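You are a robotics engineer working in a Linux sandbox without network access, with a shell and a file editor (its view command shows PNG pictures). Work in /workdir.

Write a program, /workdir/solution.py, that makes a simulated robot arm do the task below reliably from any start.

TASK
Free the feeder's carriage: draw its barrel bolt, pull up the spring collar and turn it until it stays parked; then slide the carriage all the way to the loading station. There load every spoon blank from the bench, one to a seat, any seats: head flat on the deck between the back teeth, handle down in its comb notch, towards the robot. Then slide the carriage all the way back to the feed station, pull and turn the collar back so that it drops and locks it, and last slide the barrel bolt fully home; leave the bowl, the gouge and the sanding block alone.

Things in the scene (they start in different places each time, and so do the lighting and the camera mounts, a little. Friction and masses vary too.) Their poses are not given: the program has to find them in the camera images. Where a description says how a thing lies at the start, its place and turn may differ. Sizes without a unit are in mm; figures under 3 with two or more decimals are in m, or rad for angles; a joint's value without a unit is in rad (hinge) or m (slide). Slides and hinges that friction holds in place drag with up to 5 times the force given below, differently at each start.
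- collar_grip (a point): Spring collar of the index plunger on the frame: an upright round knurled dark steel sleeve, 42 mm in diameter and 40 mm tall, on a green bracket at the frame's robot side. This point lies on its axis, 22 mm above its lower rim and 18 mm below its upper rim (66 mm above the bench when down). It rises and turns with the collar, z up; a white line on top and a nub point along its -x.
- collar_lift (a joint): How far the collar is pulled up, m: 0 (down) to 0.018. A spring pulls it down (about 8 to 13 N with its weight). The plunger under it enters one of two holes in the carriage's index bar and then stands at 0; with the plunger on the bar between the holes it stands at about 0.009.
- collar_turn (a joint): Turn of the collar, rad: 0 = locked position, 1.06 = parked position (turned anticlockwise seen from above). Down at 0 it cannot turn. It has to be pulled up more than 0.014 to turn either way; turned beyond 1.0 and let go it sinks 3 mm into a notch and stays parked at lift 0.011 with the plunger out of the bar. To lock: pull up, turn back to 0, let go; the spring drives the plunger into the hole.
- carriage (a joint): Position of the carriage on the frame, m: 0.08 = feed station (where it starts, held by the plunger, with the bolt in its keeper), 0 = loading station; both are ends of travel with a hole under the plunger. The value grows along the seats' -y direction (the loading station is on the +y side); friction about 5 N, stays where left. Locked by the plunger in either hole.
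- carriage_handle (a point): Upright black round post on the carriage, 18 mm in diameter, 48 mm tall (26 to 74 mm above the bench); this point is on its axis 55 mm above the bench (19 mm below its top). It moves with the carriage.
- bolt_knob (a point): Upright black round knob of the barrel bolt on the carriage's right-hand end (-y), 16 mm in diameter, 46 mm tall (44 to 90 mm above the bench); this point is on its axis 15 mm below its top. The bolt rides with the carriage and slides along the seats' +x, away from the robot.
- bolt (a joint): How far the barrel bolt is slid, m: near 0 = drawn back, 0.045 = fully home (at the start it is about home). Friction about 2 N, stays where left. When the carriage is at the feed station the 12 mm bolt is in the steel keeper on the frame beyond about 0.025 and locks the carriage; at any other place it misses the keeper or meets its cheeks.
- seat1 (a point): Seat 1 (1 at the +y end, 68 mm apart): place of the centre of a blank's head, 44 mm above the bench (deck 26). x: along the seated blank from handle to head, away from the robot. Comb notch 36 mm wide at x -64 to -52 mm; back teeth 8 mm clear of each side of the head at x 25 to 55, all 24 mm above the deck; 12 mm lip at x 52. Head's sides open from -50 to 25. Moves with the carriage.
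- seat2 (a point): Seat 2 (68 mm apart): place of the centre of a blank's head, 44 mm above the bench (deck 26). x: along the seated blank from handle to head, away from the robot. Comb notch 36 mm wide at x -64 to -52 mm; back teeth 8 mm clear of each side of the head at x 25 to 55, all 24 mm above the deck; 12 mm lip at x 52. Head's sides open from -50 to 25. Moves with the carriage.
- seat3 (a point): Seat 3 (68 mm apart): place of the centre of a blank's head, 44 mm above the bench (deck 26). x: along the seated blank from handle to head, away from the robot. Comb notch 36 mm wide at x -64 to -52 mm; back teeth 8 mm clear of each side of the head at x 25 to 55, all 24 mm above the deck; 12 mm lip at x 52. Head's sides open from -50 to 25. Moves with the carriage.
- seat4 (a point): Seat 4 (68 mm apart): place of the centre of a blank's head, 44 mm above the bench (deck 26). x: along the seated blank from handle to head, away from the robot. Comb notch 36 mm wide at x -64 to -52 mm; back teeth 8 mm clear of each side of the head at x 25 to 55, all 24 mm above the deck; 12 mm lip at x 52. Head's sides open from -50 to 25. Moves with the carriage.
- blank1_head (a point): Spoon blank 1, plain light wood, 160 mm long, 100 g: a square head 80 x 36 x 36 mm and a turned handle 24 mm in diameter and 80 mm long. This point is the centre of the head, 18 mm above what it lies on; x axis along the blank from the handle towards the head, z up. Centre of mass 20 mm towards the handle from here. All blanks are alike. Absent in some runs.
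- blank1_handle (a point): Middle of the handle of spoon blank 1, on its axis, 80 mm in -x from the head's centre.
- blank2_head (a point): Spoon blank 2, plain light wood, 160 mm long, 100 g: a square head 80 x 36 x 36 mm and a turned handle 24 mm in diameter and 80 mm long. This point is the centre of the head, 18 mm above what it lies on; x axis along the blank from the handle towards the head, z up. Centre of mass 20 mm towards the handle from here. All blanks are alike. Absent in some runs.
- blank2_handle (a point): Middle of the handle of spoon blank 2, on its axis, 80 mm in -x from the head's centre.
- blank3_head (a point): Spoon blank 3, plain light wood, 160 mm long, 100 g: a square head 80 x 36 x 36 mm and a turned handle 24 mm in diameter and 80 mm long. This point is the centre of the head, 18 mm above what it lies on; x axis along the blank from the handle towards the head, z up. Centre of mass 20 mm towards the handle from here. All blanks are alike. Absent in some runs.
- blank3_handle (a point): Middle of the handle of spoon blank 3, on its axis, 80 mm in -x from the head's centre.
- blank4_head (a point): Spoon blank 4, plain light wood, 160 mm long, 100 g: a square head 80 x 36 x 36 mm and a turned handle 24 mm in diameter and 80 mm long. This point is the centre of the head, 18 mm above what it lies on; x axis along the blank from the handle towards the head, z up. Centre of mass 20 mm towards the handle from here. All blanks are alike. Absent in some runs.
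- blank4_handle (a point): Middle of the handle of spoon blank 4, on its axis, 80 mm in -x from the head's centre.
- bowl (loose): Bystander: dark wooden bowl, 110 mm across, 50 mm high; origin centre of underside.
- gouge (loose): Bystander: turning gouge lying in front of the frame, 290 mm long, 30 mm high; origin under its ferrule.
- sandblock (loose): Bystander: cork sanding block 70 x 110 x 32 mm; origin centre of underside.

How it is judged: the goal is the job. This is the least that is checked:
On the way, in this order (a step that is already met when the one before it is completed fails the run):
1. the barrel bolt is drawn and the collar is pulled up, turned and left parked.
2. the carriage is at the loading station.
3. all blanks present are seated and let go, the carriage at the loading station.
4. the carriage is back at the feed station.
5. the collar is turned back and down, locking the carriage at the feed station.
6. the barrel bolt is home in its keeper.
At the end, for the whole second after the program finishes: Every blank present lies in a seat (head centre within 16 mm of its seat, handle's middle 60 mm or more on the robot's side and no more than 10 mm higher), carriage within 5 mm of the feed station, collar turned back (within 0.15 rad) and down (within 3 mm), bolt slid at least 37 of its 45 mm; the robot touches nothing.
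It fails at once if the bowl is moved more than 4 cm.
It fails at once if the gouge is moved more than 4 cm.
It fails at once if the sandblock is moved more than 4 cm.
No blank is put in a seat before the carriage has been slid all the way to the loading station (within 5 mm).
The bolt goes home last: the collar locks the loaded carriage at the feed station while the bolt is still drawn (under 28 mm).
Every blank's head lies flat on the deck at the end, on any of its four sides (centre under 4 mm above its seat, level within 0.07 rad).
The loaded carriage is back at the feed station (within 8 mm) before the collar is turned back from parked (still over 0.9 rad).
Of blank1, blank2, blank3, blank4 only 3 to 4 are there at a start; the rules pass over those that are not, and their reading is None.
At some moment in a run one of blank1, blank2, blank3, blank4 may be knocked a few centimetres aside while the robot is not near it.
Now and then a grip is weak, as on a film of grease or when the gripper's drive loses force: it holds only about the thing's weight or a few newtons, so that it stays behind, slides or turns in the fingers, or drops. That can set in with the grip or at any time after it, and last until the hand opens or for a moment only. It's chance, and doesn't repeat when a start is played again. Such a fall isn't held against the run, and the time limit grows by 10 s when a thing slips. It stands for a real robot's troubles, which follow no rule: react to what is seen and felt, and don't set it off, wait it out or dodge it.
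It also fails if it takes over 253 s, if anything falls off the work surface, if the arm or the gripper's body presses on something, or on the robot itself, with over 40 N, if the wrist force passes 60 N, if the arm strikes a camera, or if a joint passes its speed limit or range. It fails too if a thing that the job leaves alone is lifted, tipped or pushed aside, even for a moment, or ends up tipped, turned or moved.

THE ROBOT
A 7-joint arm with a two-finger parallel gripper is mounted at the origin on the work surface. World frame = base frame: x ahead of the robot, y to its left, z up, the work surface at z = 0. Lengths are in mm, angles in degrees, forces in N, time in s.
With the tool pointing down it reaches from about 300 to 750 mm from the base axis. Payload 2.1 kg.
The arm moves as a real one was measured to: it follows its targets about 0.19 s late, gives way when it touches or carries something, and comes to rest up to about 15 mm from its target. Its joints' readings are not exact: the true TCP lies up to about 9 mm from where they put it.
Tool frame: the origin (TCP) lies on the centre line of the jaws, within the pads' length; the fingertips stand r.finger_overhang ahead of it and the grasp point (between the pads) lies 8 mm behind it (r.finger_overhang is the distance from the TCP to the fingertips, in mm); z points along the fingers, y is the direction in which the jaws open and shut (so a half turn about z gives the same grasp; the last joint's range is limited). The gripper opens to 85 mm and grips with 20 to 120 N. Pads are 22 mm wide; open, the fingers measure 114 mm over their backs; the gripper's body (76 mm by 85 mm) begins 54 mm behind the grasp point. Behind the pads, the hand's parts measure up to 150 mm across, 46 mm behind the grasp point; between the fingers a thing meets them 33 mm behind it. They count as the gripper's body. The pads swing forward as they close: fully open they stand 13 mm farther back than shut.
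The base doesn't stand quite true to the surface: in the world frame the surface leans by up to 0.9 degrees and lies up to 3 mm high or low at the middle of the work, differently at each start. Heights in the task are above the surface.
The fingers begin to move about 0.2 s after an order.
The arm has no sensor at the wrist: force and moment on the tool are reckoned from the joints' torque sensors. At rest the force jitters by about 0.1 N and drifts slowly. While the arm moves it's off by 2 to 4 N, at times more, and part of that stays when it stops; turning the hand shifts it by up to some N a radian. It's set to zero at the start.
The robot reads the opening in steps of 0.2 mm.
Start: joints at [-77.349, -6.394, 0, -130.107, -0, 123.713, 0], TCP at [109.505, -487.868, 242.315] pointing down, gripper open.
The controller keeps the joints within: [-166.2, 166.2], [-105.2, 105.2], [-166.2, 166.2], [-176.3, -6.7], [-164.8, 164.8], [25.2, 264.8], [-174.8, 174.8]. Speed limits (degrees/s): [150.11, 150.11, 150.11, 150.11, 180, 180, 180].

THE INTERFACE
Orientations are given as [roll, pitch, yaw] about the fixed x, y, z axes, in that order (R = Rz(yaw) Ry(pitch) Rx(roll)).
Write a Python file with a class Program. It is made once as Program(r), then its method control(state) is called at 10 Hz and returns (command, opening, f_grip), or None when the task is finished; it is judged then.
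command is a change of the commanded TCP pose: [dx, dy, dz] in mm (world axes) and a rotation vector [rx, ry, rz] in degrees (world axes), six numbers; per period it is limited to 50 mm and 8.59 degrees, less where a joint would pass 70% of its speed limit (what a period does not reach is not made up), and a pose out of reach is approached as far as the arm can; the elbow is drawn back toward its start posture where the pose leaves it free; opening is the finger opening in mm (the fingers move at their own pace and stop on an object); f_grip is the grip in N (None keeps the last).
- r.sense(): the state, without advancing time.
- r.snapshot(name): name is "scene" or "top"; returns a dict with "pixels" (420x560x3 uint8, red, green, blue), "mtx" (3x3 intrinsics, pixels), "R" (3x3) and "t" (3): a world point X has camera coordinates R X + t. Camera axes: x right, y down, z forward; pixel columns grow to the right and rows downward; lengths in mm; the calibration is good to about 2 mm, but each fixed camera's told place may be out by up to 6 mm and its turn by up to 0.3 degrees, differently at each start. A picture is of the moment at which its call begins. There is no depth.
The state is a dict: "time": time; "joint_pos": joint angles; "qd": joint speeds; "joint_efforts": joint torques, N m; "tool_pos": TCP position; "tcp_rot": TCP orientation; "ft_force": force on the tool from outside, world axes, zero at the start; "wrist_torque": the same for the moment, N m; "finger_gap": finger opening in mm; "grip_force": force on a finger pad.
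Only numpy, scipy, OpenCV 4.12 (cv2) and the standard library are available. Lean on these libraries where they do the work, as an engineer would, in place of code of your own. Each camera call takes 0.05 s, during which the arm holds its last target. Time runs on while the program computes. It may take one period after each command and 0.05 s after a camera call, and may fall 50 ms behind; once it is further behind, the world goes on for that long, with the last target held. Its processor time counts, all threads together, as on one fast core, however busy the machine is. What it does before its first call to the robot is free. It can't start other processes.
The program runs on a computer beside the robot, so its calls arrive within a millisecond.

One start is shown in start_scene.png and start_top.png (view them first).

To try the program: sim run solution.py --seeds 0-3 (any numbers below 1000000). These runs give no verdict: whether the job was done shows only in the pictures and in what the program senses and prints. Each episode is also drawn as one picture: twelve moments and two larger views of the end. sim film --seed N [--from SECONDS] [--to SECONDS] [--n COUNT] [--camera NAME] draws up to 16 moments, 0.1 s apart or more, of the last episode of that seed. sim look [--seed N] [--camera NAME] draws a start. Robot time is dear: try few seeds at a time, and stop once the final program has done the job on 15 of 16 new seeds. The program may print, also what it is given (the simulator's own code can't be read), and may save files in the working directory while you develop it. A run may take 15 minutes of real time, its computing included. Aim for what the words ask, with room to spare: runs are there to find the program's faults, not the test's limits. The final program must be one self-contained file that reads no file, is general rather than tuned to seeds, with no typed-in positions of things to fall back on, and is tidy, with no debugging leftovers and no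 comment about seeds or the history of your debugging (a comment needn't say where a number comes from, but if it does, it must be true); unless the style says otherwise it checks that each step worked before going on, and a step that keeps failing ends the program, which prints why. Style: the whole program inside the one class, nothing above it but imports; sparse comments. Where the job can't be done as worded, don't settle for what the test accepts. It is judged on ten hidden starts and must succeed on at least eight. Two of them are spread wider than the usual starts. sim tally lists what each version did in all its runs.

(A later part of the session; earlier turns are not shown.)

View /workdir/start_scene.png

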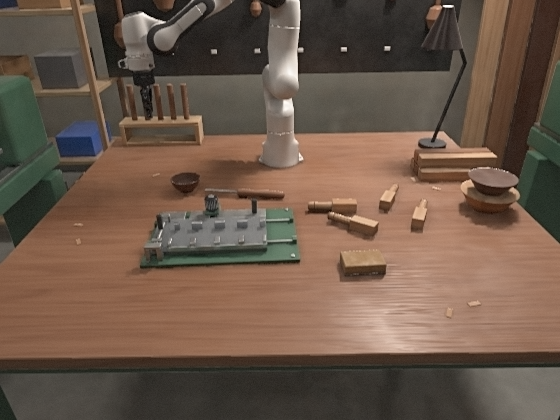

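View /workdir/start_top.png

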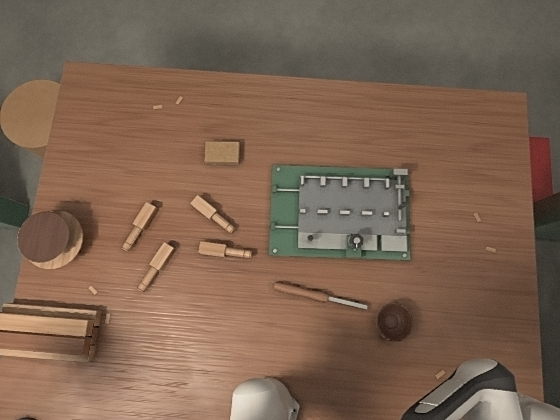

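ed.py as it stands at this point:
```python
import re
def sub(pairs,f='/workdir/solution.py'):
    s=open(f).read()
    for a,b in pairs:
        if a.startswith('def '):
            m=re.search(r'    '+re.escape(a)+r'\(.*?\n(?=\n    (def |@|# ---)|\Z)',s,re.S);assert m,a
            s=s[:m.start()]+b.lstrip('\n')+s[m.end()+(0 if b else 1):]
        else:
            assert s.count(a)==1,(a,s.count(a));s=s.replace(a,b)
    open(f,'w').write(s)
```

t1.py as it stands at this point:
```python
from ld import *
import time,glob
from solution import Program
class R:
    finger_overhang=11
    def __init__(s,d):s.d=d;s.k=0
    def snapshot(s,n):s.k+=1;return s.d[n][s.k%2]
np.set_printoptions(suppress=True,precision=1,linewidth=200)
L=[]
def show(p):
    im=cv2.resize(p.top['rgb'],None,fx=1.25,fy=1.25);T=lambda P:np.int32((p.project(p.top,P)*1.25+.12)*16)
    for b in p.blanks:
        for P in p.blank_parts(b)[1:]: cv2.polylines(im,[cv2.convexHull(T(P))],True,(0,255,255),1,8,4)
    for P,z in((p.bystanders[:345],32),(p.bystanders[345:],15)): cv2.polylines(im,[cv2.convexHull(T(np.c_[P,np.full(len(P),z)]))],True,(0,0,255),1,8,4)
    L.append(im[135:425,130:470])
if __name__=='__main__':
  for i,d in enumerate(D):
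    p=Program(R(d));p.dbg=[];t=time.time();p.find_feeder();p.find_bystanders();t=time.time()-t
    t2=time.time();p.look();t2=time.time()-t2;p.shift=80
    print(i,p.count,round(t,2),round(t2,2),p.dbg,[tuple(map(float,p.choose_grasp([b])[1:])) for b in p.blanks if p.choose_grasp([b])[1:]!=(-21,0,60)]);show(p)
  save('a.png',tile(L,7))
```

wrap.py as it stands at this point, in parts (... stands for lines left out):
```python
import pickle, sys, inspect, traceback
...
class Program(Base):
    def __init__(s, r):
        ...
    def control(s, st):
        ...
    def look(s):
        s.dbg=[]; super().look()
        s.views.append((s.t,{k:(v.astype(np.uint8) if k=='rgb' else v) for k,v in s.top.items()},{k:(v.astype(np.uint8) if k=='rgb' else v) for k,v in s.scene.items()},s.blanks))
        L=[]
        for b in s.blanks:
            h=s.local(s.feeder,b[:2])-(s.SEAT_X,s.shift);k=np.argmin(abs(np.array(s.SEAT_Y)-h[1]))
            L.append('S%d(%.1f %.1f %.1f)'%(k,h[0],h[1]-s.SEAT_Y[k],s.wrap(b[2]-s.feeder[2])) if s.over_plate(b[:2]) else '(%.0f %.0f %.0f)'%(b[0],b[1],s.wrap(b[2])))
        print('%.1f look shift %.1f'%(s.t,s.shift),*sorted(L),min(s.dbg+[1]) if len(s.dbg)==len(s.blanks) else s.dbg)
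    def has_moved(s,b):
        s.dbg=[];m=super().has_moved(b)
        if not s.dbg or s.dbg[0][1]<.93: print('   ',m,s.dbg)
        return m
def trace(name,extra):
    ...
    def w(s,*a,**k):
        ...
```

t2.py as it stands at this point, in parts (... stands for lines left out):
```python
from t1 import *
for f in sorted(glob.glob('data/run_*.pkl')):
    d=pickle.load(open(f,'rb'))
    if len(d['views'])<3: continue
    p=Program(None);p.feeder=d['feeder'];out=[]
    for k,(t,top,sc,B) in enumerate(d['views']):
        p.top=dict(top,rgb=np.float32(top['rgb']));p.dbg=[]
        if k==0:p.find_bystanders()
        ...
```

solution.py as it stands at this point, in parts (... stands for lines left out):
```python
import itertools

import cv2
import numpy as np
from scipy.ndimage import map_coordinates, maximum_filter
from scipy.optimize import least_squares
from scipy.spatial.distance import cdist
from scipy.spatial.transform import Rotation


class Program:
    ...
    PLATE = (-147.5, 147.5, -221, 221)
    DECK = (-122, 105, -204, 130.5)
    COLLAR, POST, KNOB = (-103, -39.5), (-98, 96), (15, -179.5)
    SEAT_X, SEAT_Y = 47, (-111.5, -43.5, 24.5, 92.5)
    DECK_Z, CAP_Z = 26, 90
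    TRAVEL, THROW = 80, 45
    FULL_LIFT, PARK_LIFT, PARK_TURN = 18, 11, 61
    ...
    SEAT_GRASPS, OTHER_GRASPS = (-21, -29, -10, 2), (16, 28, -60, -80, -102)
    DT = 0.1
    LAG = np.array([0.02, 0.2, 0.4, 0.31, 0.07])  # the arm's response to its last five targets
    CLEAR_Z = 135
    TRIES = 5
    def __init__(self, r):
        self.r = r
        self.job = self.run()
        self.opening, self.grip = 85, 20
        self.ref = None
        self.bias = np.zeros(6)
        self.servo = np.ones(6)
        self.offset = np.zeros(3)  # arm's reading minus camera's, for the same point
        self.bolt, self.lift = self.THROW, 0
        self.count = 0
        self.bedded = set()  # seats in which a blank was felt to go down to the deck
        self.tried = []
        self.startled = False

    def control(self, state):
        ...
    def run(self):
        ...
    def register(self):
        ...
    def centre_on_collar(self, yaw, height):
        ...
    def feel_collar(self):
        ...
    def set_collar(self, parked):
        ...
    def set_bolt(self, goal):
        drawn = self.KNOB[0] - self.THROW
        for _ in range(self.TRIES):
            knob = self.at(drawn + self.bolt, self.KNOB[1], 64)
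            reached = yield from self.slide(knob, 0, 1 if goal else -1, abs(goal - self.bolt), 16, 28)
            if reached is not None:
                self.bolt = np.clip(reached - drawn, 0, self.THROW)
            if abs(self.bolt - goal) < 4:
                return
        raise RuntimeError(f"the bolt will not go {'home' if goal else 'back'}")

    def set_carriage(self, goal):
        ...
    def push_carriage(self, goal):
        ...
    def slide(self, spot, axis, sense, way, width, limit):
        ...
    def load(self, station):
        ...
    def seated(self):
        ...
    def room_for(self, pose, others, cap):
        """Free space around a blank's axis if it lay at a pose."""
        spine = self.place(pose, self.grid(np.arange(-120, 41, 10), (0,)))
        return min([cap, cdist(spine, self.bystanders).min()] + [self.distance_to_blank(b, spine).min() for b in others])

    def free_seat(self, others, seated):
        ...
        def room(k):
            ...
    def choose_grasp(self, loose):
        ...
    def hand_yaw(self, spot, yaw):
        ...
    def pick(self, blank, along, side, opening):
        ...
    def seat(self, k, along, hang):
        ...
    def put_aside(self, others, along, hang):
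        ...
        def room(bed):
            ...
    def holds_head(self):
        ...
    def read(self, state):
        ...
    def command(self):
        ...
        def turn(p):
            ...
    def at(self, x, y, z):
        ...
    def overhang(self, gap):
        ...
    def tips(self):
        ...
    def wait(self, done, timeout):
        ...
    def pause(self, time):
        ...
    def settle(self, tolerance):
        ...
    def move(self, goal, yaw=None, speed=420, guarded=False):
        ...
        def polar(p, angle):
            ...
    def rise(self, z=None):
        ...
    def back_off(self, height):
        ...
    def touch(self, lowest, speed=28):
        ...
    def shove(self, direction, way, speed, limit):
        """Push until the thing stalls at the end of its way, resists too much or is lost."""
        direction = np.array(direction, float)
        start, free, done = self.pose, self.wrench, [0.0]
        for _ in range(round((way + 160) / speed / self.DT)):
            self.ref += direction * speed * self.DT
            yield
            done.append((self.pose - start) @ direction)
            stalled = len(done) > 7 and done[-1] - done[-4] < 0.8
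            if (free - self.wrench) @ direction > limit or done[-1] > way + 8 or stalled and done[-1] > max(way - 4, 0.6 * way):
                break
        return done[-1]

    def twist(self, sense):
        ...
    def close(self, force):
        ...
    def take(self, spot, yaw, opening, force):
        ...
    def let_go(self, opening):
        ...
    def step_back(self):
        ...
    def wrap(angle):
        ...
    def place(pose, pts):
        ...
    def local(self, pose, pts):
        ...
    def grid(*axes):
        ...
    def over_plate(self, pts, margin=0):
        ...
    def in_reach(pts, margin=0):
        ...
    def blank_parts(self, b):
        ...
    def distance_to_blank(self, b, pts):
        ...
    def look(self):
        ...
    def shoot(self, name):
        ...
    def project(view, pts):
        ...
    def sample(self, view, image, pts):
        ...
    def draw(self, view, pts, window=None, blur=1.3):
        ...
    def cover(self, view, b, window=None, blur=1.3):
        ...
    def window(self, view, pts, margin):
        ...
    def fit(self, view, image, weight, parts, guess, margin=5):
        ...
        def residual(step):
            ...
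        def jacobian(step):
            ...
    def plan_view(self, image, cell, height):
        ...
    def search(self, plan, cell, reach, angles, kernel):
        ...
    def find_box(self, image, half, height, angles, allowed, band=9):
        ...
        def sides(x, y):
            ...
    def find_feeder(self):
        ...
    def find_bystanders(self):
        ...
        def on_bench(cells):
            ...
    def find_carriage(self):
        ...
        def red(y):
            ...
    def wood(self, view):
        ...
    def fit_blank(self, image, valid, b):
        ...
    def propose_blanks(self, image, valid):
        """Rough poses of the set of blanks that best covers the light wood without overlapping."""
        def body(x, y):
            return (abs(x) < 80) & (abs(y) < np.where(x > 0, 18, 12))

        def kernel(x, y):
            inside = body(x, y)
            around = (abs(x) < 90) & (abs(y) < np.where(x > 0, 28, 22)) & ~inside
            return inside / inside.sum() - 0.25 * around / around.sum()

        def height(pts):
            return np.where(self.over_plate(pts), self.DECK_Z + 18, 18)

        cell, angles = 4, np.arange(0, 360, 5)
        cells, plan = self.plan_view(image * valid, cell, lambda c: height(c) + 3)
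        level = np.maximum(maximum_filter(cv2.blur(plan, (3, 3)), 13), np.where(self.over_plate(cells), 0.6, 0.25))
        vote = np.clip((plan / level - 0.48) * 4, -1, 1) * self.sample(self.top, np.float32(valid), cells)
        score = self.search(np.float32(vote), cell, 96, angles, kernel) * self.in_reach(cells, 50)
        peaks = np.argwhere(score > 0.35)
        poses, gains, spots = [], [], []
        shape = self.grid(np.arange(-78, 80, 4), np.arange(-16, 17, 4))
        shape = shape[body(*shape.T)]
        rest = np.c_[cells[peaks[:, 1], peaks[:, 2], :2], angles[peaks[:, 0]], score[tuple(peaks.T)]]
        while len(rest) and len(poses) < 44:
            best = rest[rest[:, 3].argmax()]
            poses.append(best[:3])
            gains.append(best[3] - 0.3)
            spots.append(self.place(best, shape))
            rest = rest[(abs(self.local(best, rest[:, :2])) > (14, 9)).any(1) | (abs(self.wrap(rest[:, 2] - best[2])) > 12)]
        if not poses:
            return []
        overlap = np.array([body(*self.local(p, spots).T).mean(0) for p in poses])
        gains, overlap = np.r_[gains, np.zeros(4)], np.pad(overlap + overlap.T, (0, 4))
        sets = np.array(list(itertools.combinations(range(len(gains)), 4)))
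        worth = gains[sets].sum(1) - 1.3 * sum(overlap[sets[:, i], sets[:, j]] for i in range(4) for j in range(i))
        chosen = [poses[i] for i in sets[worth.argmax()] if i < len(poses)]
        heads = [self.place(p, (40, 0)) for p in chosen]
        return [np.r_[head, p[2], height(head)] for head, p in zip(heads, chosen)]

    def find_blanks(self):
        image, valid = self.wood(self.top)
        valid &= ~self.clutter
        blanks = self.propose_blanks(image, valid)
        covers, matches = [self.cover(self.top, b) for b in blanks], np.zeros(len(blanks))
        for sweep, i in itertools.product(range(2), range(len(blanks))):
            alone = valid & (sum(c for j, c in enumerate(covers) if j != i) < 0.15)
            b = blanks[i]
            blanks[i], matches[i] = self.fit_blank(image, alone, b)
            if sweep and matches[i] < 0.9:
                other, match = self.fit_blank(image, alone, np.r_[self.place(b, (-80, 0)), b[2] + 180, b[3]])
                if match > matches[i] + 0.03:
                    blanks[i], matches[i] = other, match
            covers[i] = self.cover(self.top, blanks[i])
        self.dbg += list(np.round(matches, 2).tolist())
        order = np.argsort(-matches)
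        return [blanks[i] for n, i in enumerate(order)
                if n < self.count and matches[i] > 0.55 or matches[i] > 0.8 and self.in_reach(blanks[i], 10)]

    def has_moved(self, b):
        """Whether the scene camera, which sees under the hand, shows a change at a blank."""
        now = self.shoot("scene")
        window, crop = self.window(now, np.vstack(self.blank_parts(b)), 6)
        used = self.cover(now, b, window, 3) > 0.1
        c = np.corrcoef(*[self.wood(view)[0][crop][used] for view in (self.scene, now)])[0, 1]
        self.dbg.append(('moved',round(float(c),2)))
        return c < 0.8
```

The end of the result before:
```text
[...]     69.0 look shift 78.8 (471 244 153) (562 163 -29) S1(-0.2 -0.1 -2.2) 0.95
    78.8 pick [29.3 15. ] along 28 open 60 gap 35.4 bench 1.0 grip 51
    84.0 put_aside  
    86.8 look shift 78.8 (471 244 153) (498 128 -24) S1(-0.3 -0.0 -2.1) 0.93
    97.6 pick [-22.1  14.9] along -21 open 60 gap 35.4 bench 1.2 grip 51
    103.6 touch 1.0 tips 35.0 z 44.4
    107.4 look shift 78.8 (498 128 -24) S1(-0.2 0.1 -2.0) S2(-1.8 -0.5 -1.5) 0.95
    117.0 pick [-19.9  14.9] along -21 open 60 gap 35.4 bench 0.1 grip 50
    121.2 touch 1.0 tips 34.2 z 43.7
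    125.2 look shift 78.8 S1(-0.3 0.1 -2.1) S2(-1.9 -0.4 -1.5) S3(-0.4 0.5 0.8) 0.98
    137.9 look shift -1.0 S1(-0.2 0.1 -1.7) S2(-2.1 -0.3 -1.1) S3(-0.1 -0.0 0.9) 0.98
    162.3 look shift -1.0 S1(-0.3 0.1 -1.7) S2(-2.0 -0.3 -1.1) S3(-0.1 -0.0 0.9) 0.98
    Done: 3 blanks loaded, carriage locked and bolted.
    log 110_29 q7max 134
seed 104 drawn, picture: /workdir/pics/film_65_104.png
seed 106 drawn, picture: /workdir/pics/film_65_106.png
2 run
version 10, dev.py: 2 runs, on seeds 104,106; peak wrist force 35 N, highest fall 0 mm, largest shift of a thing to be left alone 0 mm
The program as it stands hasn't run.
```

```bash
cd /workdir; python3 - <<'E'
from ed import sub
sub([("        self.dbg += list(np.round(matches, 2).tolist())\n",""),
("def has_moved",'''
    def has_moved(self, b):
        """Whether the scene camera, which sees under the hand, shows a change at a blank."""
        now = self.shoot("scene")
        window, crop = self.window(now, np.vstack(self.blank_parts(b)), 6)
        used = self.cover(now, b, window, 3) > 0.1
        return np.corrcoef(*[self.wood(view)[0][crop][used] for view in (self.scene, now)])[0, 1] < 0.8
'''),
("if abs(self.bolt - goal) < 4:","if abs(self.bolt - goal) < 5:"),
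("import map_coordinates, maximum_filter","import map_coordinates, maximum_filter"),
("        self.tried = []\n        self.startled = False\n","        self.tried = []  # places gripped before, avoided when a pick is repeated\n        self.startled = False\n"),
("""            rest = rest[(abs(self.local(best, rest[:, :2])) > (14, 9)).any(1) | (abs(self.wrap(rest[:, 2] - best[2])) > 12)]
""","""            apart = (abs(self.local(best, rest[:, :2])) > (14, 9)).any(1)
            rest = rest[apart | (abs(self.wrap(rest[:, 2] - best[2])) > 12)]
"""),
("""        return min([cap, cdist(spine, self.bystanders).min()] + [self.distance_to_blank(b, spine).min() for b in others])
""","""        gaps = [self.distance_to_blank(b, spine).min() for b in others]
        return min(cap, cdist(spine, self.bystanders).min(), *gaps)
"""),
("""        poses, gains, spots = [], [], []
        shape = self.grid(np.arange(-78, 80, 4), np.arange(-16, 17, 4))
        shape = shape[body(*shape.T)]
        rest = np.c_[cells[peaks[:, 1], peaks[:, 2], :2], angles[peaks[:, 0]], score[tuple(peaks.T)]]
""","""        rest = np.c_[cells[peaks[:, 1], peaks[:, 2], :2], angles[peaks[:, 0]], score[tuple(peaks.T)]]
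        shape = self.grid(np.arange(-78, 80, 4), np.arange(-16, 17, 4))
        shape = shape[body(*shape.T)]
        poses, gains, spots = [], [], []
"""),
])
sub([("min(s.dbg+[1]) if len(s.dbg)==len(s.blanks) else s.dbg","''"),("if not s.dbg or s.dbg[0][1]<.93: print('   ',m,s.dbg)","if m: print('   MOVED')")],'/workdir/wrap.py')
E
awk 'length>120' solution.py; grep -n dbg solution.py; cat solution.py
cat > t5.py <<'E'
from t1 import *
for f in sorted(glob.glob('data/run_*.pkl')):
    d=pickle.load(open(f,'rb'));V=d['views']
    p=Program(None);p.feeder=d['feeder']
    for a,c in zip(V[:1],V[1:2]):
        p.scene=dict(a[2],rgb=np.float32(a[2]['rgb']));p.shoot=lambda n:dict(c[2],rgb=np.float32(c[2]['rgb']))
        print([(round(min(np.linalg.norm(b[:2]-o[:2]) for o in c[3])),int(p.has_moved(b))) for b in a[3]])
E
python3 t5.py
```

```text
            if (free - self.wrench) @ direction > limit or done[-1] > way + 8 or stalled and done[-1] > max(way - 4, 0.6 * way):
import itertools

import cv2
import numpy as np
from scipy.ndimage import map_coordinates, maximum_filter
from scipy.optimize import least_squares
from scipy.spatial.distance import cdist
from scipy.spatial.transform import Rotation


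class Program:
    """Unlock the feeder, load the spoon blanks, lock it again. Units: mm, degrees, N, s.

    Things are located in the top camera; the arm is tied to that picture by feeling the collar.
    The job is a generator that yields once per control period.
    """

    # Feeder frame: origin at the centre of the green plate, axes as the seats'.
    # Carriage parts are given at the feed station, the knob with the bolt home.
    PLATE = (-147.5, 147.5, -221, 221)
    DECK = (-122, 105, -204, 130.5)
    COLLAR, POST, KNOB = (-103, -39.5), (-98, 96), (15, -179.5)
    SEAT_X, SEAT_Y = 47, (-111.5, -43.5, 24.5, 92.5)
    DECK_Z, CAP_Z = 26, 90
    TRAVEL, THROW = 80, 45
    FULL_LIFT, PARK_LIFT, PARK_TURN = 18, 11, 61

    # Places along a blank, from its head's centre: those that fit a seat, and those that only free it.
    SEAT_GRASPS, OTHER_GRASPS = (-21, -29, -10, 2), (16, 28, -60, -80, -102)

    DT = 0.1
    LAG = np.array([0.02, 0.2, 0.4, 0.31, 0.07])  # the arm's response to its last five targets
    CLEAR_Z = 135
    TRIES = 5

    def __init__(self, r):
        self.r = r
        self.job = self.run()
        self.opening, self.grip = 85, 20
        self.ref = None
        self.bias = np.zeros(6)
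        self.servo = np.ones(6)
        self.offset = np.zeros(3)  # arm's reading minus camera's, for the same point
        self.bolt, self.lift = self.THROW, 0
        self.count = 0
        self.bedded = set()  # seats in which a blank was felt to go down to the deck
        self.tried = []  # places gripped before, avoided when a pick is repeated
        self.startled = False

    def control(self, state):
        self.read(state)
        try:
            next(self.job)
        except StopIteration:
            return None
        except RuntimeError as why:
            print(f"Stopped at {state['time']:.1f} s: {why}")
            return None
        return self.command(), self.opening, self.grip

    # ------------------------------------------------------------------- the job

    def run(self):
        self.find_feeder()
        self.find_bystanders()
        self.look()
        if self.count < 3:
            raise RuntimeError(f"only {self.count} blanks are to be seen")
        self.beds = self.blanks
        yield from self.register()
        yield from self.set_bolt(0)
        yield from self.set_collar(parked=True)
        yield from self.set_carriage(self.TRAVEL)
        yield from self.load(self.TRAVEL)
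        yield from self.set_carriage(0)
        yield from self.load(0)
        yield from self.set_collar(parked=False)
        yield from self.set_bolt(self.THROW)
        yield from self.step_back()
        if len(self.seated()) < self.count:
            raise RuntimeError("a blank is out of its seat at the end")
        print(f"Done: {self.count} blanks loaded, carriage locked and bolted.")

    def register(self):
        """Let the jaws pull the soft arm onto the collar, across and along, and touch its top."""
        yield from self.centre_on_collar(self.feeder[2], 62)
        self.offset[2] = self.bench_z = yield from self.feel_collar()
        yield from self.centre_on_collar(self.feeder[2] + 90, 66)

    def centre_on_collar(self, yaw, height):
        spot, jaws = self.at(*self.COLLAR, height), self.place((0, 0, yaw), (0, 1, 0))
        for miss in ((0, 0), (0, 10), (0, -10), (0, 0), (14, 0), (-14, 0)):
            gap = yield from self.take(spot + self.place((0, 0, yaw), (*miss, 0)), yaw, 85, 25)
            error = (self.pose[:3] - spot) @ jaws
            yield from self.let_go(85)
            if 37 < gap < 43:
                self.offset += error * jaws
                return
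        raise RuntimeError("the collar is not where the camera shows it")

    def feel_collar(self):
        """Height of the collar's top above its lowest position."""
        top = self.at(*self.COLLAR, self.CAP_Z)
        self.opening = 0
        yield from self.move([*top[:2], self.pose[2]])
        yield from self.wait(lambda: self.gap < 3, 1.5)
        if not (yield from self.touch(top[2] - 25)):
            raise RuntimeError("the top of the collar was not felt")
        height = self.tips() - top[2]
        yield from self.rise()
        return height

    def set_collar(self, parked):
        """Pull, turn and lower the collar; the height at which it then stays tells if it worked."""
        goal, sense = (self.PARK_LIFT, 1) if parked else (0, -1)
        yaw = self.feeder[2] + (0 if parked else self.PARK_TURN)
        for _ in range(self.TRIES):
            gap = yield from self.take(self.at(*self.COLLAR, 65 + self.lift), yaw, 64, 70)
            if 37 < gap < 47:
                way = self.FULL_LIFT - self.lift
                pulled = yield from self.shove((0, 0, 1, 0, 0, 0), way, 35, 28)
                if abs(pulled - way) < 5 and (yield from self.twist(sense)):
                    yield from self.move([*self.ref[:2], self.pose[2] + goal - self.FULL_LIFT], speed=70)
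                    yield from self.pause(0.2)
            yield from self.let_go(64)
            lift = yield from self.feel_collar()
            self.lift = np.clip(lift, 0, self.FULL_LIFT)
            if -2 < lift - goal < 1.5:
                return
            if not parked and lift < self.PARK_LIFT - 1.5:  # the plunger stands on the bar
                yield from self.push_carriage(0)
        raise RuntimeError(f"the collar will not {'park' if parked else 'lock'}")

    def set_bolt(self, goal):
        drawn = self.KNOB[0] - self.THROW
        for _ in range(self.TRIES):
            knob = self.at(drawn + self.bolt, self.KNOB[1], 64)
            reached = yield from self.slide(knob, 0, 1 if goal else -1, abs(goal - self.bolt), 16, 28)
            if reached is not None:
                self.bolt = np.clip(reached - drawn, 0, self.THROW)
            if abs(self.bolt - goal) < 5:
                return
        raise RuntimeError(f"the bolt will not go {'home' if goal else 'back'}")

    def set_carriage(self, goal):
        tries = 0
        while abs(self.shift - goal) > 3.5:
            if tries == self.TRIES:
                raise RuntimeError(f"the carriage will not reach the {'loading' if goal else 'feed'} station")
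            tries += 1
            yield from self.push_carriage(goal)
        self.shift = goal

    def push_carriage(self, goal):
        post = self.at(self.POST[0], self.POST[1] + self.shift, 46)
        yield from self.slide(post, 1, 1 if goal else -1, abs(goal - self.shift), 18, 40)
        yield from self.step_back()

    def slide(self, spot, axis, sense, way, width, limit):
        """Push an upright post along feeder axis 0 or 1, with the flat of a pad, to its stop.
        Returns the coordinate at which the post was left, None if it was not in the jaws."""
        direction = sense * self.place((0, 0, self.feeder[2]), np.eye(6)[axis])
        reached = None
        gap = yield from self.take(spot, self.feeder[2] + 90 * (1 - axis), 56, 60)
        if abs(gap - width) < 4:
            yield from self.shove(direction, way + (spot - self.pose[:3]) @ direction[:3], 45, limit)
            yield from self.move(self.pose[:3], speed=120)
            if self.gap > width - 4:
                reached = self.local(self.feeder, self.pose[:3] - self.offset)[axis] - sense * (self.gap - gap) / 2
        yield from self.let_go(56)
        return reached

    def load(self, station):
        """Pick, seat and look again until every blank is seen in a seat."""
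        for _ in range(self.count + 2 * self.TRIES):
            yield from self.set_carriage(station)
            seated = self.seated()
            if len(seated) >= self.count:
                return
            loose = [b for i, b in enumerate(self.blanks) if i not in seated.values()]
            if loose:
                blank, along, side, opening = self.choose_grasp(loose)
                others = [b for b in self.blanks if b is not blank]
                held = yield from self.pick(blank, along, side, opening)
                if held and along in self.SEAT_GRASPS and self.holds_head():
                    yield from self.seat(self.free_seat(others, seated), *held)
                elif held:
                    yield from self.put_aside(others, *held)
            yield from self.step_back()
        raise RuntimeError(f"only {len(self.seated())} of {self.count} blanks could be seated")

    def seated(self):
        """Which blank lies properly in which seat."""
        found = {}
        for i, b in enumerate(self.blanks):
            head, neck = self.local(self.feeder, self.place(b, [(0, 0), (-58, 0)])) - (self.SEAT_X, self.shift)
            for k, y in enumerate(self.SEAT_Y):
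                if -7 < head[0] < 11.5 and abs(head[1] - y) < 8 and abs(neck[1] - y) < 7 and neck[0] < -40:
                    found[k] = i
        self.bedded &= set(found)
        return {k: found[k] for k in self.bedded}

    def room_for(self, pose, others, cap):
        """Free space around a blank's axis if it lay at a pose."""
        spine = self.place(pose, self.grid(np.arange(-120, 41, 10), (0,)))
        gaps = [self.distance_to_blank(b, spine).min() for b in others]
        return min(cap, cdist(spine, self.bystanders).min(), *gaps)

    def free_seat(self, others, seated):
        """The farthest seat with room, so that no blank is carried over another."""
        def room(k):
            head = self.place(self.feeder, (self.SEAT_X, self.SEAT_Y[k] + self.shift))
            return self.room_for((*head, self.feeder[2]), others, 38)

        return max((k for k in range(4 - self.count, 4) if k not in seated), key=room)

    def choose_grasp(self, loose):
        """Blank, place along and across it, and opening that leave the fingers most room."""
        flanks = np.add.outer(self.SEAT_Y, (-34, 34)).ravel() + self.shift
        teeth = np.vstack([self.grid(self.SEAT_X + np.array([30, 40, 50]), flanks),
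                           self.grid((self.SEAT_X - 58,), np.add.outer(flanks, (-11, 0, 11)).ravel())])
        teeth = self.place(self.feeder, teeth)
        options = []
        for b in loose:
            others = [o for o in self.blanks if o is not b]
            near = self.distance_to_blank(b, self.bystanders)
            side = -3 * np.sign(self.local(b, self.bystanders[near.argmin()])[1]) * (near.min() < 12)
            for along, play in itertools.product(self.SEAT_GRASPS + self.OTHER_GRASPS, (12, 8.5, 5.5)):
                half = play + (18 if along > -40 else 12)
                backs = half + np.array([0, 8, 15])
                fingers = self.place(b, self.grid(along + np.array([-12, 0, 12]), side + np.r_[backs, -backs]))
                room = min([50, 2 * (cdist(fingers, self.bystanders).min() - 8), cdist(fingers, teeth).min() - 3]
                           + [self.distance_to_blank(o, fingers).min() for o in others])
                worth = min(room, play) + 0.04 * room - 0.04 * abs(along + 21) - 4 * (along in self.OTHER_GRASPS)
                worth += 12 if self.over_plate(b[:2]) else -2 * self.over_plate(fingers, 4).any()
                worth -= 5 * sum(np.linalg.norm(self.place(b, (along, 0)) - p) < 6 for p in self.tried)
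                options.append((worth, b, along, side, 2 * half))
        return max(options, key=lambda o: o[0])[1:]

    def hand_yaw(self, spot, yaw):
        """The nearest to a yaw that the last joint's range allows."""
        bearing = np.degrees(np.arctan2(spot[1], spot[0]))
        return bearing + np.clip(self.wrap(yaw - bearing), -168, 168)

    def pick(self, blank, along, side, opening):
        """Returns where along it the blank is held and how far it hangs below the TCP, or None."""
        spot = self.place(blank, (along, side)) + self.offset[:2]
        on_feeder = self.over_plate(blank[:2])
        floor = self.offset[2] + self.DECK_Z if on_feeder else self.bench_z
        self.opening = opening
        yield from self.move([*spot, self.offset[2] + self.CLEAR_Z], self.hand_yaw(spot, blank[2]))
        yield from self.settle(2.5)
        self.startled = not self.startled and self.has_moved(blank)
        if self.startled:
            return None
        self.tried.append(self.place(blank, (along, 0)))
        if (yield from self.move([*spot, floor + (80 if on_feeder else 52)], speed=150, guarded=True)):
            yield from self.touch(floor - 30)
        ground = self.tips()
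        if not on_feeder:
            if ground > floor + 19:
                return None
            self.bench_z = min(ground, floor + 5)
        yield from self.back_off(8)  # the pads swing down as they close
        gap = yield from self.close(50)
        held = self.local(blank, self.pose[:3] - self.offset)[0], self.pose[2] - ground
        if not 20 < gap < (60 if on_feeder else 40):
            yield from self.let_go(max(opening, gap + 4))
            return None
        yield from self.rise(self.offset[2] + held[1] + (105 if on_feeder else 88))
        return held if self.gap > 20 else None

    def seat(self, k, along, hang):
        spot = self.at(self.SEAT_X + 2 + along, self.SEAT_Y[k] + self.shift, self.DECK_Z + hang)
        height = self.ref[2]
        if not self.over_plate(self.pose[:2]):  # square the blank before it comes over the feeder
            y = max(self.PLATE[3], self.local(self.feeder, self.pose[:2])[1] - 150)
            yield from self.move([*self.at(self.SEAT_X + along, y, 0)[:2], height], self.feeder[2], speed=300)
        if self.gap > 20:
            yield from self.move([*spot[:2], height], self.feeder[2], speed=250)
        if self.gap < 20:
            return
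        if (yield from self.move(spot + [0, 0, 38], speed=120, guarded=True)):
            yield from self.settle(1.2)
            yield from self.touch(spot[2] - 12)
        if self.pose[2] > spot[2] + 6:  # it has slid or turned in the fingers, or is caught on a tooth
            yield from self.shove((0, 0, -1, 0, 0, 0), self.pose[2] - spot[2], 30, 10)
        if self.pose[2] < spot[2] + 14 and self.holds_head():
            self.bedded.add(k)
        self.ref[2] = self.pose[2]
        yield from self.let_go(48)

    def put_aside(self, others, along, hang):
        """Lay an awkwardly held blank in the roomiest of the places where blanks lay at first."""
        def room(bed):
            head = self.place(bed, self.grid((-40, 0), (-35, 35)))
            return self.room_for(bed, others, 45) + min(cdist(head, self.bystanders).min(), 40)

        bed = max(self.beds, key=room)
        spot = self.place(bed, (along, 0)) + self.offset[:2]
        yield from self.move([*spot, self.ref[2]], self.hand_yaw(spot, bed[2]), speed=250)
< truncated lines 303-458 >
...m self.close(force)
        self.ref[:3] = self.pose[:3]
        return gap

    def let_go(self, opening):
        self.opening = opening
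        yield from self.wait(lambda: self.gap > opening - 3, 1.2)
        yield from self.rise()

    def step_back(self):
        """Clear the cameras' view and look."""
        yield from self.rise()
        x = np.clip(self.feeder[0] - 290, 100, 270)
        yield from self.move((x, -np.sqrt(440 ** 2 - x ** 2), 190), self.feeder[2])
        yield from self.pause(0.3)
        self.look()

    # ------------------------------------------------------------------ geometry

    @staticmethod
    def wrap(angle):
        return (angle + 180) % 360 - 180

    @staticmethod
    def place(pose, pts):
        """Points of the frame with planar pose (x, y, yaw), in its parent's frame."""
        out = np.array(pts, float)
        c, s = np.cos(np.radians(pose[2])), np.sin(np.radians(pose[2]))
        out[..., :2] = out[..., :2] @ np.array([[c, s], [-s, c]]) + pose[:2]
        return out

    def local(self, pose, pts):
        out = np.array(pts, float)
        out[..., :2] -= pose[:2]
        return self.place((0, 0, -pose[2]), out)

    @staticmethod
    def grid(*axes):
        return np.stack(np.meshgrid(*axes, indexing="ij"), -1).reshape(-1, len(axes)).astype(float)

    def over_plate(self, pts, margin=0):
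        p = self.local(self.feeder, pts)
        return (abs(p[..., 0]) < self.PLATE[1] + margin) & (abs(p[..., 1]) < self.PLATE[3] + margin)

    @staticmethod
    def in_reach(pts, margin=0):
        x, y = pts[..., 0], pts[..., 1]
        return (np.hypot(x, y) < 830 + margin) & (x > 220 - margin) & (abs(y) < 590 + margin)

    def blank_parts(self, b):
        """Head, handle and top of the head of a blank b = (x, y, yaw, z) as point sets."""
        ring = [(x, 12 * np.cos(a), 12 * np.sin(a)) for x in (-120, -40) for a in np.arange(12) * np.pi / 6]
        parts = self.grid((-40, 40), (-18, 18), (-18, 18)), ring, self.grid((-40, 40), (-18, 18), (18,))
        return [self.place(b, p) + [0, 0, b[3]] for p in parts]

    def distance_to_blank(self, b, pts):
        x, y = self.local(b, pts).T[:2]
        head = np.hypot(np.maximum(abs(x) - 40, 0), np.maximum(abs(y) - 18, 0))
        handle = np.hypot(np.maximum(abs(x + 80) - 40, 0), np.maximum(abs(y) - 12, 0))
        return np.minimum(head, handle)

    # -------------------------------------------------------------------- vision

    def look(self):
        self.top, self.scene = self.shoot("top"), self.shoot("scene")
        self.shift = self.find_carriage()
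        self.blanks = self.find_blanks()
        self.count = max(self.count, len(self.blanks))

    def shoot(self, name):
        shots = [self.r.snapshot(name) for _ in range(2)]
        cam = shots[0]
        return {"rgb": np.mean([s["pixels"] for s in shots], 0, dtype=np.float32),
                "P": np.asarray(cam["mtx"]) @ np.c_[cam["R"], cam["t"]]}

    @staticmethod
    def project(view, pts):
        q = np.asarray(pts) @ view["P"][:, :3].T + view["P"][:, 3]
        return q[..., :2] / q[..., 2:]

    def sample(self, view, image, pts):
        uv = self.project(view, pts)
        return map_coordinates(image, [uv[..., 1], uv[..., 0]], order=1, mode="nearest")

    def draw(self, view, pts, window=None, blur=1.3):
        """Soft silhouette of a convex body in a window (u, v, width, height) of the picture."""
        u, v, w, h = window or (0, 0, *view["rgb"].shape[1::-1])
        uv = (self.project(view, pts) - [u, v]) * 3 + 1
        fine = np.zeros((3 * h, 3 * w), np.uint8)
        cv2.fillConvexPoly(fine, cv2.convexHull(np.int32(np.round(uv * 16))), 255, cv2.LINE_AA, 4)
        coarse = cv2.resize(fine, (w, h), interpolation=cv2.INTER_AREA)
        return cv2.GaussianBlur(np.float32(coarse) / 255, (0, 0), blur)

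    def cover(self, view, b, window=None, blur=1.3):
        return np.minimum(sum(self.draw(view, p, window, blur) for p in self.blank_parts(b)[:2]), 1)

    def window(self, view, pts, margin):
        uv, size = self.project(view, pts), np.array(view["rgb"].shape[1::-1])
        u, v = np.clip(uv.min(0) - margin, 0, size - 8).astype(int)
        w, h = np.clip(uv.max(0) + margin + 1, (u + 8, v + 8), size).astype(int) - (u, v)
        return (u, v, w, h), np.s_[v:v + h, u:u + w]

    def fit(self, view, image, weight, parts, guess, margin=5):
        """Planar pose at which the silhouettes of parts(pose), each of one level, best match an image."""
        window, crop = self.window(view, np.vstack(parts(guess)), margin)
        near = sum(self.draw(view, p, window, margin / 2) for p in parts(guess)) > 0.02
        wt = (weight[crop] * near).ravel()
        seen = image[crop].ravel() * wt

        def residual(step):
            basis = np.stack([wt] + [self.draw(view, p, window).ravel() * wt for p in parts(guess + step)], 1)
            return basis @ np.linalg.lstsq(basis, seen, rcond=1e-3)[0] - seen

        def jacobian(step):
            return np.stack([residual(step + d) - residual(step - d) for d in np.eye(3) / 2], 1)

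        return guess + least_squares(residual, np.zeros(3), jacobian, x_scale=6, max_nfev=8, ftol=5e-3).x

    def plan_view(self, image, cell, height):
        axes = np.arange(80, 980, cell), np.arange(-720, 720, cell)
        cells = self.grid(*axes, (0,))
        cells[:, 2] = height(cells)
        cells = cells.reshape(len(axes[0]), len(axes[1]), 3)
        return cells, np.float32(self.sample(self.top, image, cells))

    def search(self, plan, cell, reach, angles, kernel):
        """Response of a plan view to kernel(x, y), at each angle and cell."""
        n = int(reach / cell)
        pts = self.grid(*[np.arange(-n, n + 1) * cell] * 2)
        kernels = [np.float32(kernel(*self.local((0, 0, a), pts).T)).reshape(2 * n + 1, -1) for a in angles]
        return np.array([cv2.filter2D(plan, -1, k, borderType=cv2.BORDER_CONSTANT) for k in kernels])

    def find_box(self, image, half, height, angles, allowed, band=9):
        """Pose and contrast of the rectangle that stands out most from what lies around it."""
        def sides(x, y):
            out = np.maximum(abs(x) - half[0], abs(y) - half[1])
            inner, outer = (out < 0) & (out > -band), (out >= 0) & (out < band)
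            return inner / inner.sum() - outer / outer.sum()

        cells, plan = self.plan_view(image, max(band / 3, 4), lambda c: height)
        score = self.search(plan, max(band / 3, 4), np.hypot(*half) + 2 * band, angles, sides) * allowed(cells)
        a, i, j = np.unravel_index(score.argmax(), score.shape)
        return np.r_[cells[i, j, :2], angles[a]], score.max()

    def find_feeder(self):
        self.top = self.shoot("top")
        r, g, b = cv2.split(self.top["rgb"])
        green = (g - r) / (r + g + b + 10)
        guess, contrast = self.find_box(green, self.PLATE[1::2], 10, np.arange(-30, 31, 3), self.in_reach, 21)
        if contrast < 0.05:
            raise RuntimeError("the feeder is not to be seen")
        bodies = (self.grid(self.PLATE[:2], self.PLATE[2:], (10,)),
                  self.grid(self.DECK[:2], self.DECK[2:], (14, self.DECK_Z)))
        self.feeder = self.fit(self.top, green, np.ones_like(green),
                               lambda p: [self.place(p, q) for q in bodies], guess, 10)

    def find_bystanders(self):
        """Outlines for the fingers to keep off, and the light wood in the picture that is no blank."""
        def on_bench(cells):
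            return self.in_reach(cells, 80) & (abs(cells[..., 1]) < 500) & ~self.over_plate(cells, 22)

        wood = self.wood(self.top)[0]
        r, g, b = cv2.split(self.top["rgb"])
        light = np.log(r + g + b + 30)
        lighter = np.clip(light - cv2.blur(light, (21, 21)), -0.1, 0.06)
        block, _ = self.find_box(lighter + 0.4 * np.clip(wood, 0, 0.3), (55, 35), 32, np.arange(0, 180, 5), on_bench)
        blade, _ = self.find_box((b - r) / (r + g + b + 10), (55, 7), 14, np.arange(50, 131, 2), on_bench)
        self.bystanders = np.vstack([self.place(block, self.grid(np.linspace(-55, 55, 23), np.linspace(-35, 35, 15))),
                                     self.place(blade, self.grid(np.linspace(-55, 235, 59), np.linspace(-16, 16, 7)))])
        v, u = np.indices(wood.shape)
        to_bench = np.linalg.inv(self.top["P"][:, [0, 1, 3]])
        ground = cv2.perspectiveTransform(np.float32(np.dstack([u, v])), to_bench)
        far = (cv2.blur(wood, (3, 3)) > 0.12) & ~self.in_reach(ground)
        body = self.draw(self.top, self.place(block, self.grid((-55, 55), (-35, 35), (0, 32))))
        self.clutter = (cv2.dilate(np.uint8(far), np.ones((5, 5))) > 0) | (body > 0.1)

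    def find_carriage(self):
        """Its shift from the feed station, from the ends of the bright index bar."""
        shifts = np.arange(-5, self.TRAVEL + 5.1, 0.25)
        image = np.log(self.top["rgb"][..., 0] + 40)

        def red(y):
            pts = self.place(self.feeder, self.grid(np.arange(-115, -84, 3), y + shifts, (self.DECK_Z,)))
            return self.sample(self.top, image, pts).reshape(-1, len(shifts)).mean(0)

        low, high = self.DECK[2:]
        edges = sum(red(low + d) - red(low - d) + red(high - d) - red(high + d) for d in (1.5, 3))
        return shifts[edges.argmax()]

    def wood(self, view):
        """An image that is high on light wood and about 0 on bench and feeder, and where it holds."""
        r, g, b = cv2.split(view["rgb"])
        plate = self.draw(view, self.place(self.feeder, self.grid(self.PLATE[:2], self.PLATE[2:], (0, 12))), blur=1.7)
        bench = self.grid(np.arange(300, 800, 10), np.arange(150, 600, 10), (0,))
        hue = np.median(self.sample(view, (g - b) / np.maximum(r - b, 8), bench))
        warmth = np.median(self.sample(view, r - b, bench))
        on_bench = (g - b - hue * (r - b)) / (0.17 * warmth) * (r - g > 0.15 * warmth)
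        on_plate = (r - b) / (1.2 * warmth)
        valid = (plate < 0.03) | (plate > 0.97)
        return np.clip(np.where(plate > 0.5, on_plate, on_bench), -0.3, 2) * valid, valid

    def fit_blank(self, image, valid, b):
        """A blank's refined pose and the correlation of its silhouette with the image."""
        b = np.r_[self.fit(self.top, image, valid, lambda p: self.blank_parts((*p, b[3])), b[:3]), b[3]]
        window, crop = self.window(self.top, np.vstack(self.blank_parts(b)), 7)
        cover = self.cover(self.top, b, window)
        used = valid[crop] & (self.cover(self.top, b, window, 3) > 0.02)
        if (cover * used).sum() < 0.5 * cover.sum():
            return b, 0
        lit = cover + 0.6 * self.draw(self.top, self.blank_parts(b)[2], window)
        return b, max(np.corrcoef(model[used], image[crop][used])[0, 1] for model in (cover, lit))

    def propose_blanks(self, image, valid):
        """Rough poses of the set of blanks that best covers the light wood without overlapping."""
        def body(x, y):
            return (abs(x) < 80) & (abs(y) < np.where(x > 0, 18, 12))

        def kernel(x, y):
            inside = body(x, y)
            around = (abs(x) < 90) & (abs(y) < np.where(x > 0, 28, 22)) & ~inside
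            return inside / inside.sum() - 0.25 * around / around.sum()

        def height(pts):
            return np.where(self.over_plate(pts), self.DECK_Z + 18, 18)

        cell, angles = 4, np.arange(0, 360, 5)
        cells, plan = self.plan_view(image * valid, cell, lambda c: height(c) + 3)
        level = np.maximum(maximum_filter(cv2.blur(plan, (3, 3)), 13), np.where(self.over_plate(cells), 0.6, 0.25))
        vote = np.clip((plan / level - 0.48) * 4, -1, 1) * self.sample(self.top, np.float32(valid), cells)
        score = self.search(np.float32(vote), cell, 96, angles, kernel) * self.in_reach(cells, 50)
        peaks = np.argwhere(score > 0.35)
        rest = np.c_[cells[peaks[:, 1], peaks[:, 2], :2], angles[peaks[:, 0]], score[tuple(peaks.T)]]
        shape = self.grid(np.arange(-78, 80, 4), np.arange(-16, 17, 4))
        shape = shape[body(*shape.T)]
        poses, gains, spots = [], [], []
        while len(rest) and len(poses) < 44:
            best = rest[rest[:, 3].argmax()]
            poses.append(best[:3])
            gains.append(best[3] - 0.3)
            spots.append(self.place(best, shape))
            apart = (abs(self.local(best, rest[:, :2])) > (14, 9)).any(1)
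            rest = rest[apart | (abs(self.wrap(rest[:, 2] - best[2])) > 12)]
        if not poses:
            return []
        overlap = np.array([body(*self.local(p, spots).T).mean(0) for p in poses])
        gains, overlap = np.r_[gains, np.zeros(4)], np.pad(overlap + overlap.T, (0, 4))
        sets = np.array(list(itertools.combinations(range(len(gains)), 4)))
        worth = gains[sets].sum(1) - 1.3 * sum(overlap[sets[:, i], sets[:, j]] for i in range(4) for j in range(i))
        chosen = [poses[i] for i in sets[worth.argmax()] if i < len(poses)]
        heads = [self.place(p, (40, 0)) for p in chosen]
        return [np.r_[head, p[2], height(head)] for head, p in zip(heads, chosen)]

    def find_blanks(self):
        image, valid = self.wood(self.top)
        valid &= ~self.clutter
        blanks = self.propose_blanks(image, valid)
        covers, matches = [self.cover(self.top, b) for b in blanks], np.zeros(len(blanks))
        for sweep, i in itertools.product(range(2), range(len(blanks))):
            alone = valid & (sum(c for j, c in enumerate(covers) if j != i) < 0.15)
            b = blanks[i]
            blanks[i], matches[i] = self.fit_blank(image, alone, b)
            if sweep and matches[i] < 0.9:
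                other, match = self.fit_blank(image, alone, np.r_[self.place(b, (-80, 0)), b[2] + 180, b[3]])
                if match > matches[i] + 0.03:
                    blanks[i], matches[i] = other, match
            covers[i] = self.cover(self.top, blanks[i])
        order = np.argsort(-matches)
        return [blanks[i] for n, i in enumerate(order)
                if n < self.count and matches[i] > 0.55 or matches[i] > 0.8 and self.in_reach(blanks[i], 10)]

    def has_moved(self, b):
        """Whether the scene camera, which sees under the hand, shows a change at a blank."""
        now = self.shoot("scene")
        window, crop = self.window(now, np.vstack(self.blank_parts(b)), 6)
        used = self.cover(now, b, window, 3) > 0.1
        return np.corrcoef(*[self.wood(view)[0][crop][used] for view in (self.scene, now)])[0, 1] < 0.8
[(0, 0), (0, 0), (0, 0)]
[(0, 0), (1, 0), (0, 0), (0, 0)]
[(41, 1), (1, 0), (0, 0)]
[(0, 0), (0, 0), (41, 1), (0, 0)]
[(1, 0), (2, 0), (69, 1), (0, 0)]
[(70, 1), (1, 0), (0, 0)]
[(0, 0), (0, 0), (1, 0), (57, 1)]
[(0, 0), (44, 1), (0, 0), (0, 0)]
[(0, 0), (0, 0), (35, 1)]
[(0, 0), (50, 1), (0, 0)]
[(0, 0), (0, 0), (0, 0), (75, 1)]
[(0, 0), (0, 0), (71, 1), (0, 0)]
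[(0, 0), (0, 0), (1, 0), (42, 1)]
[(48, 1), (0, 0), (0, 0)]
[(62, 1), (1, 1), (0, 0)]
[(0, 0), (0, 0), (0, 0), (2, 1)]
```

```bash
cd /workdir; python3 - <<'E'
from ed import sub
sub([("""            stalled = len(done) > 7 and done[-1] - done[-4] < 0.8
            if (free - self.wrench) @ direction > limit or done[-1] > way + 8 or stalled and done[-1] > max(way - 4, 0.6 * way):
""","""            arrived = len(done) > 7 and done[-1] - done[-4] < 0.8 and done[-1] > max(way - 4, 0.6 * way)
            if arrived or (free - self.wrench) @ direction > limit or done[-1] > way + 8:
""")])
E
sed -n 296,462p solution.py; sim run solution.py --seeds 2000-2007
```

```text
            head = self.place(bed, self.grid((-40, 0), (-35, 35)))
            return self.room_for(bed, others, 45) + min(cdist(head, self.bystanders).min(), 40)

        bed = max(self.beds, key=room)
        spot = self.place(bed, (along, 0)) + self.offset[:2]
        yield from self.move([*spot, self.ref[2]], self.hand_yaw(spot, bed[2]), speed=250)
        yield from self.settle(3)
        if self.gap > 20:
            yield from self.touch(self.bench_z + hang - 12, 40)
            yield from self.let_go(self.gap + 14)

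    def holds_head(self):
        return abs(self.gap - 36) < 3

    # ----------------------------------------------------------------------- arm

    def read(self, state):
        turn = Rotation.from_euler("xyz", state["tcp_rot"], degrees=True)
        yaw = state["tcp_rot"][2]
        tilt = (turn * Rotation.from_euler("xz", [180, yaw], degrees=True).inv()).as_rotvec(degrees=True)
        if self.ref is not None:
            yaw = self.pose[5] + self.wrap(yaw - self.pose[5])
        self.pose = np.r_[state["tool_pos"], tilt[:2], yaw]
        self.wrench = np.r_[state["ft_force"], state["wrist_torque"]]
        self.gap = state["finger_gap"]
        if self.ref is None:
            self.ref = self.pose * [1, 1, 1, 0, 0, 1]
            self.sent = np.tile(self.pose, (len(self.LAG), 1))

    def command(self):
        """Step towards ref plus an estimate of what joint friction and sag take away."""
        def turn(p):
            return Rotation.from_rotvec([p[3], p[4], 0], degrees=True) * Rotation.from_euler("z", p[5], degrees=True)

        speed = np.linalg.norm(self.sent[0, :3] - self.sent[-1, :3]) / (4 * self.DT)
        self.bias += 0.6 / (1 + (speed / 100) ** 2) * self.servo * (self.LAG @ self.sent - self.pose - self.bias)
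        limit = np.array([20, 20, 20, 4, 4, 6])
        self.bias = np.clip(self.bias, -limit, limit)
        last = self.sent[0]
        step = self.ref + self.bias - last
        step /= max(1, np.linalg.norm(step[:3]) / 49, np.linalg.norm(step[3:]) / 8.4)
        self.sent = np.vstack([last + step, self.sent[:-1]])
        return np.r_[step[:3], (turn(last + step) * turn(last).inv()).as_rotvec(degrees=True)]

    def at(self, x, y, z):
        """A point of the feeder frame as the arm reads it."""
        return self.place(self.feeder, (x, y, z)) + self.offset

    def overhang(self, gap):
        return self.r.finger_overhang - 13 * (max(gap, 0) / 85) ** 2.4

    def tips(self):
        return self.pose[2] - self.overhang(self.gap)

    def wait(self, done, timeout):
        for _ in range(round(timeout / self.DT)):
            if done():
                return
            yield

    def pause(self, time):
        yield from range(round(time / self.DT))

    def settle(self, tolerance):
        yield from self.wait(lambda: np.linalg.norm((self.pose - self.ref)[[0, 1, 5]]) < tolerance, 1.5)

    def move(self, goal, yaw=None, speed=420, guarded=False):
        """Move on an arc about the base; a guarded move gives up, returning False, on contact."""
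        def polar(p, angle):
            return np.array([np.hypot(p[0], p[1]), np.arctan2(p[1], p[0]), p[2], angle])

        start = polar(self.ref, self.ref[5])
        way = polar(goal, self.ref[5] if yaw is None else yaw) - start
        length = np.linalg.norm([way[0], way[1] * (start[0] + max(way[0], 0)), way[2]])
        swing = np.degrees(way[1])
        time = max(length / speed, abs(swing) / 65, abs(way[3]) / 76, abs(swing - way[3]) / 100, self.DT)
        profile = np.cumsum(np.convolve(np.ones(int(np.ceil(time / self.DT))), [1, 2, 3, 2, 1]))
        push = self.wrench[2]
        for share in profile / profile[-1]:
            radius, bearing, z, angle = start + share * way
            self.ref = np.array([radius * np.cos(bearing), radius * np.sin(bearing), z, 0, 0, angle])
            yield
            if guarded and self.wrench[2] - push > 8:
                self.ref[2] = self.pose[2]
                return False
        return True

    def rise(self, z=None):
        z = self.offset[2] + self.CLEAR_Z if z is None else z
        self.servo[:] = 1
        yield from self.move([*self.ref[:2], max(z, self.ref[2])], speed=160)
        yield from self.wait(lambda: self.pose[2] > z - 12, 1)

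    def back_off(self, height):
        """Rise a little after a touch, allowing for the joints' friction changing sides."""
        self.bias[:3] += [*(-6 * self.pose[:2] / np.hypot(*self.pose[:2])), 5]
        self.servo[:] = 1
        goal = self.ref[2] = self.pose[2] + height
        yield from self.wait(lambda: self.pose[2] > goal - 3, 1)
        yield from self.settle(2)

    def touch(self, lowest, speed=28):
        """Sink until something is felt; False if nothing is."""
        self.servo[2] = 0
        free, heights = self.wrench[2], [self.pose[2]] * 2
        while self.ref[2] > lowest - 12:
            self.ref[2] -= speed * self.DT
            yield
            heights.append(self.pose[2])
            push = self.wrench[2] - free
            if push > 9 or push > 4 and heights[-3] - heights[-1] < 0.3 * speed * self.DT:
                self.ref[2] = self.pose[2] - 2
                return True
        return False

    def shove(self, direction, way, speed, limit):
        """Push until the thing stalls at the end of its way, resists too much or is lost."""
        direction = np.array(direction, float)
        start, free, done = self.pose, self.wrench, [0.0]
        for _ in range(round((way + 160) / speed / self.DT)):
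            self.ref += direction * speed * self.DT
            yield
            done.append((self.pose - start) @ direction)
            arrived = len(done) > 7 and done[-1] - done[-4] < 0.8 and done[-1] > max(way - 4, 0.6 * way)
            if arrived or (free - self.wrench) @ direction > limit or done[-1] > way + 8:
                break
        return done[-1]

    def twist(self, sense):
        """Turn the hand until the collar meets its stop; False if it slips from the fingers."""
        free, height = self.wrench[5], self.pose[2]
        for _ in range(self.PARK_TURN // 4 + 7):
            self.ref[5] += 4 * sense
            yield
            if self.gap < 35 or self.pose[2] > height + 8:
                return False
            if (free - self.wrench[5]) * sense > 1.2:
                break
        yield from self.pause(0.2)
        return True

    def close(self, force):
        self.servo[:] = 0
        self.opening, self.grip = 0, force
        gaps = [self.gap]
        while len(gaps) < 6 or abs(gaps[-1] - gaps[-2]) > 0.5 and len(gaps) < 20:
            yield
            gaps.append(self.gap)
        yield
        return self.gap

    def take(self, spot, yaw, opening, force):
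        """Grip an upright part with the fingertips at spot; returns the gap, 0 if the way is blocked."""
        self.opening = opening
        yield from self.move([*spot[:2], self.offset[2] + self.CLEAR_Z - 5], yaw)
        yield from self.settle(3)
        yield from self.wait(lambda: self.gap > opening - 3, 1)
        if not (yield from self.move(spot + [0, 0, self.overhang(30)], speed=90, guarded=True)):
            return 0
        yield from self.pause(0.2)
        yield from self.settle(2)
        gap = yield from self.close(force)
        self.ref[:3] = self.pose[:3]
        return gap

    def let_go(self, opening):
        self.opening = opening
seed 2000: ran (157.9 s, 4.2 s of it while the program computed)
  peaks (forces smoothed over 0.04 s; joint_speed as a share of its limit): {'wrist_N': 35.77, 'joint_speed': 0.47}
  printed:
    Done: 3 blanks loaded, carriage locked and bolted.
seed 2001: ran (169.87 s, 4.97 s of it while the program computed)
  peaks (forces smoothed over 0.04 s; joint_speed as a share of its limit): {'wrist_N': 34.86, 'joint_speed': 0.55}
  printed:
    Done: 4 blanks loaded, carriage locked and bolted.
seed 2002: ran (145.57 s, 4.07 s of it while the program computed)
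  peaks (forces smoothed over 0.04 s; joint_speed as a share of its limit): {'wrist_N': 35.94, 'joint_speed': 0.48}
  printed:
    Done: 3 blanks loaded, carriage locked and bolted.
seed 2003: ran (168.69 s, 4.89 s of it while the program computed)
  peaks (forces smoothed over 0.04 s; joint_speed as a share of its limit): {'wrist_N': 35.92, 'joint_speed': 0.51}
  printed:
    Done: 4 blanks loaded, carriage locked and bolted.
seed 2004: ran (150.11 s, 4.01 s of it while the program computed)
  peaks (forces smoothed over 0.04 s; joint_speed as a share of its limit): {'wrist_N': 35.65, 'joint_speed': 0.53}
  printed:
    Done: 3 blanks loaded, carriage locked and bolted.
seed 2005: ran (149.08 s, 4.08 s of it while the program computed)
  peaks (forces smoothed over 0.04 s; joint_speed as a share of its limit): {'wrist_N': 34.9, 'joint_speed': 0.55}
  printed:
    Done: 3 blanks loaded, carriage locked and bolted.
seed 2006: ran (147.86 s, 3.96 s of it while the program computed)
  peaks (forces smoothed over 0.04 s; joint_speed as a share of its limit): {'wrist_N': 36.26, 'joint_speed': 0.54}
  printed:
    Done: 3 blanks loaded, carriage locked and bolted.
seed 2007: ran (169.75 s, 4.75 s of it while the program computed)
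  peaks (forces smoothed over 0.04 s; joint_speed as a share of its limit): {'wrist_N': 35.23, 'joint_speed': 0.53}
  printed:
    Done: 4 blanks loaded, carriage locked and bolted.
seed 2000 drawn, picture: /workdir/pics/film_73_2000.png
seed 2001 drawn, picture: /workdir/pics/film_73_2001.png
seed 2002 drawn, picture: /workdir/pics/film_73_2002.png
seed 2003 drawn, picture: /workdir/pics/film_73_2003.png
seed 2004 drawn, picture: /workdir/pics/film_73_2004.png
seed 2005 drawn, picture: /workdir/pics/film_73_2005.png
seed 2006 drawn, picture: /workdir/pics/film_73_2006.png
seed 2007 drawn, picture: /workdir/pics/film_73_2007.png
8 run
```

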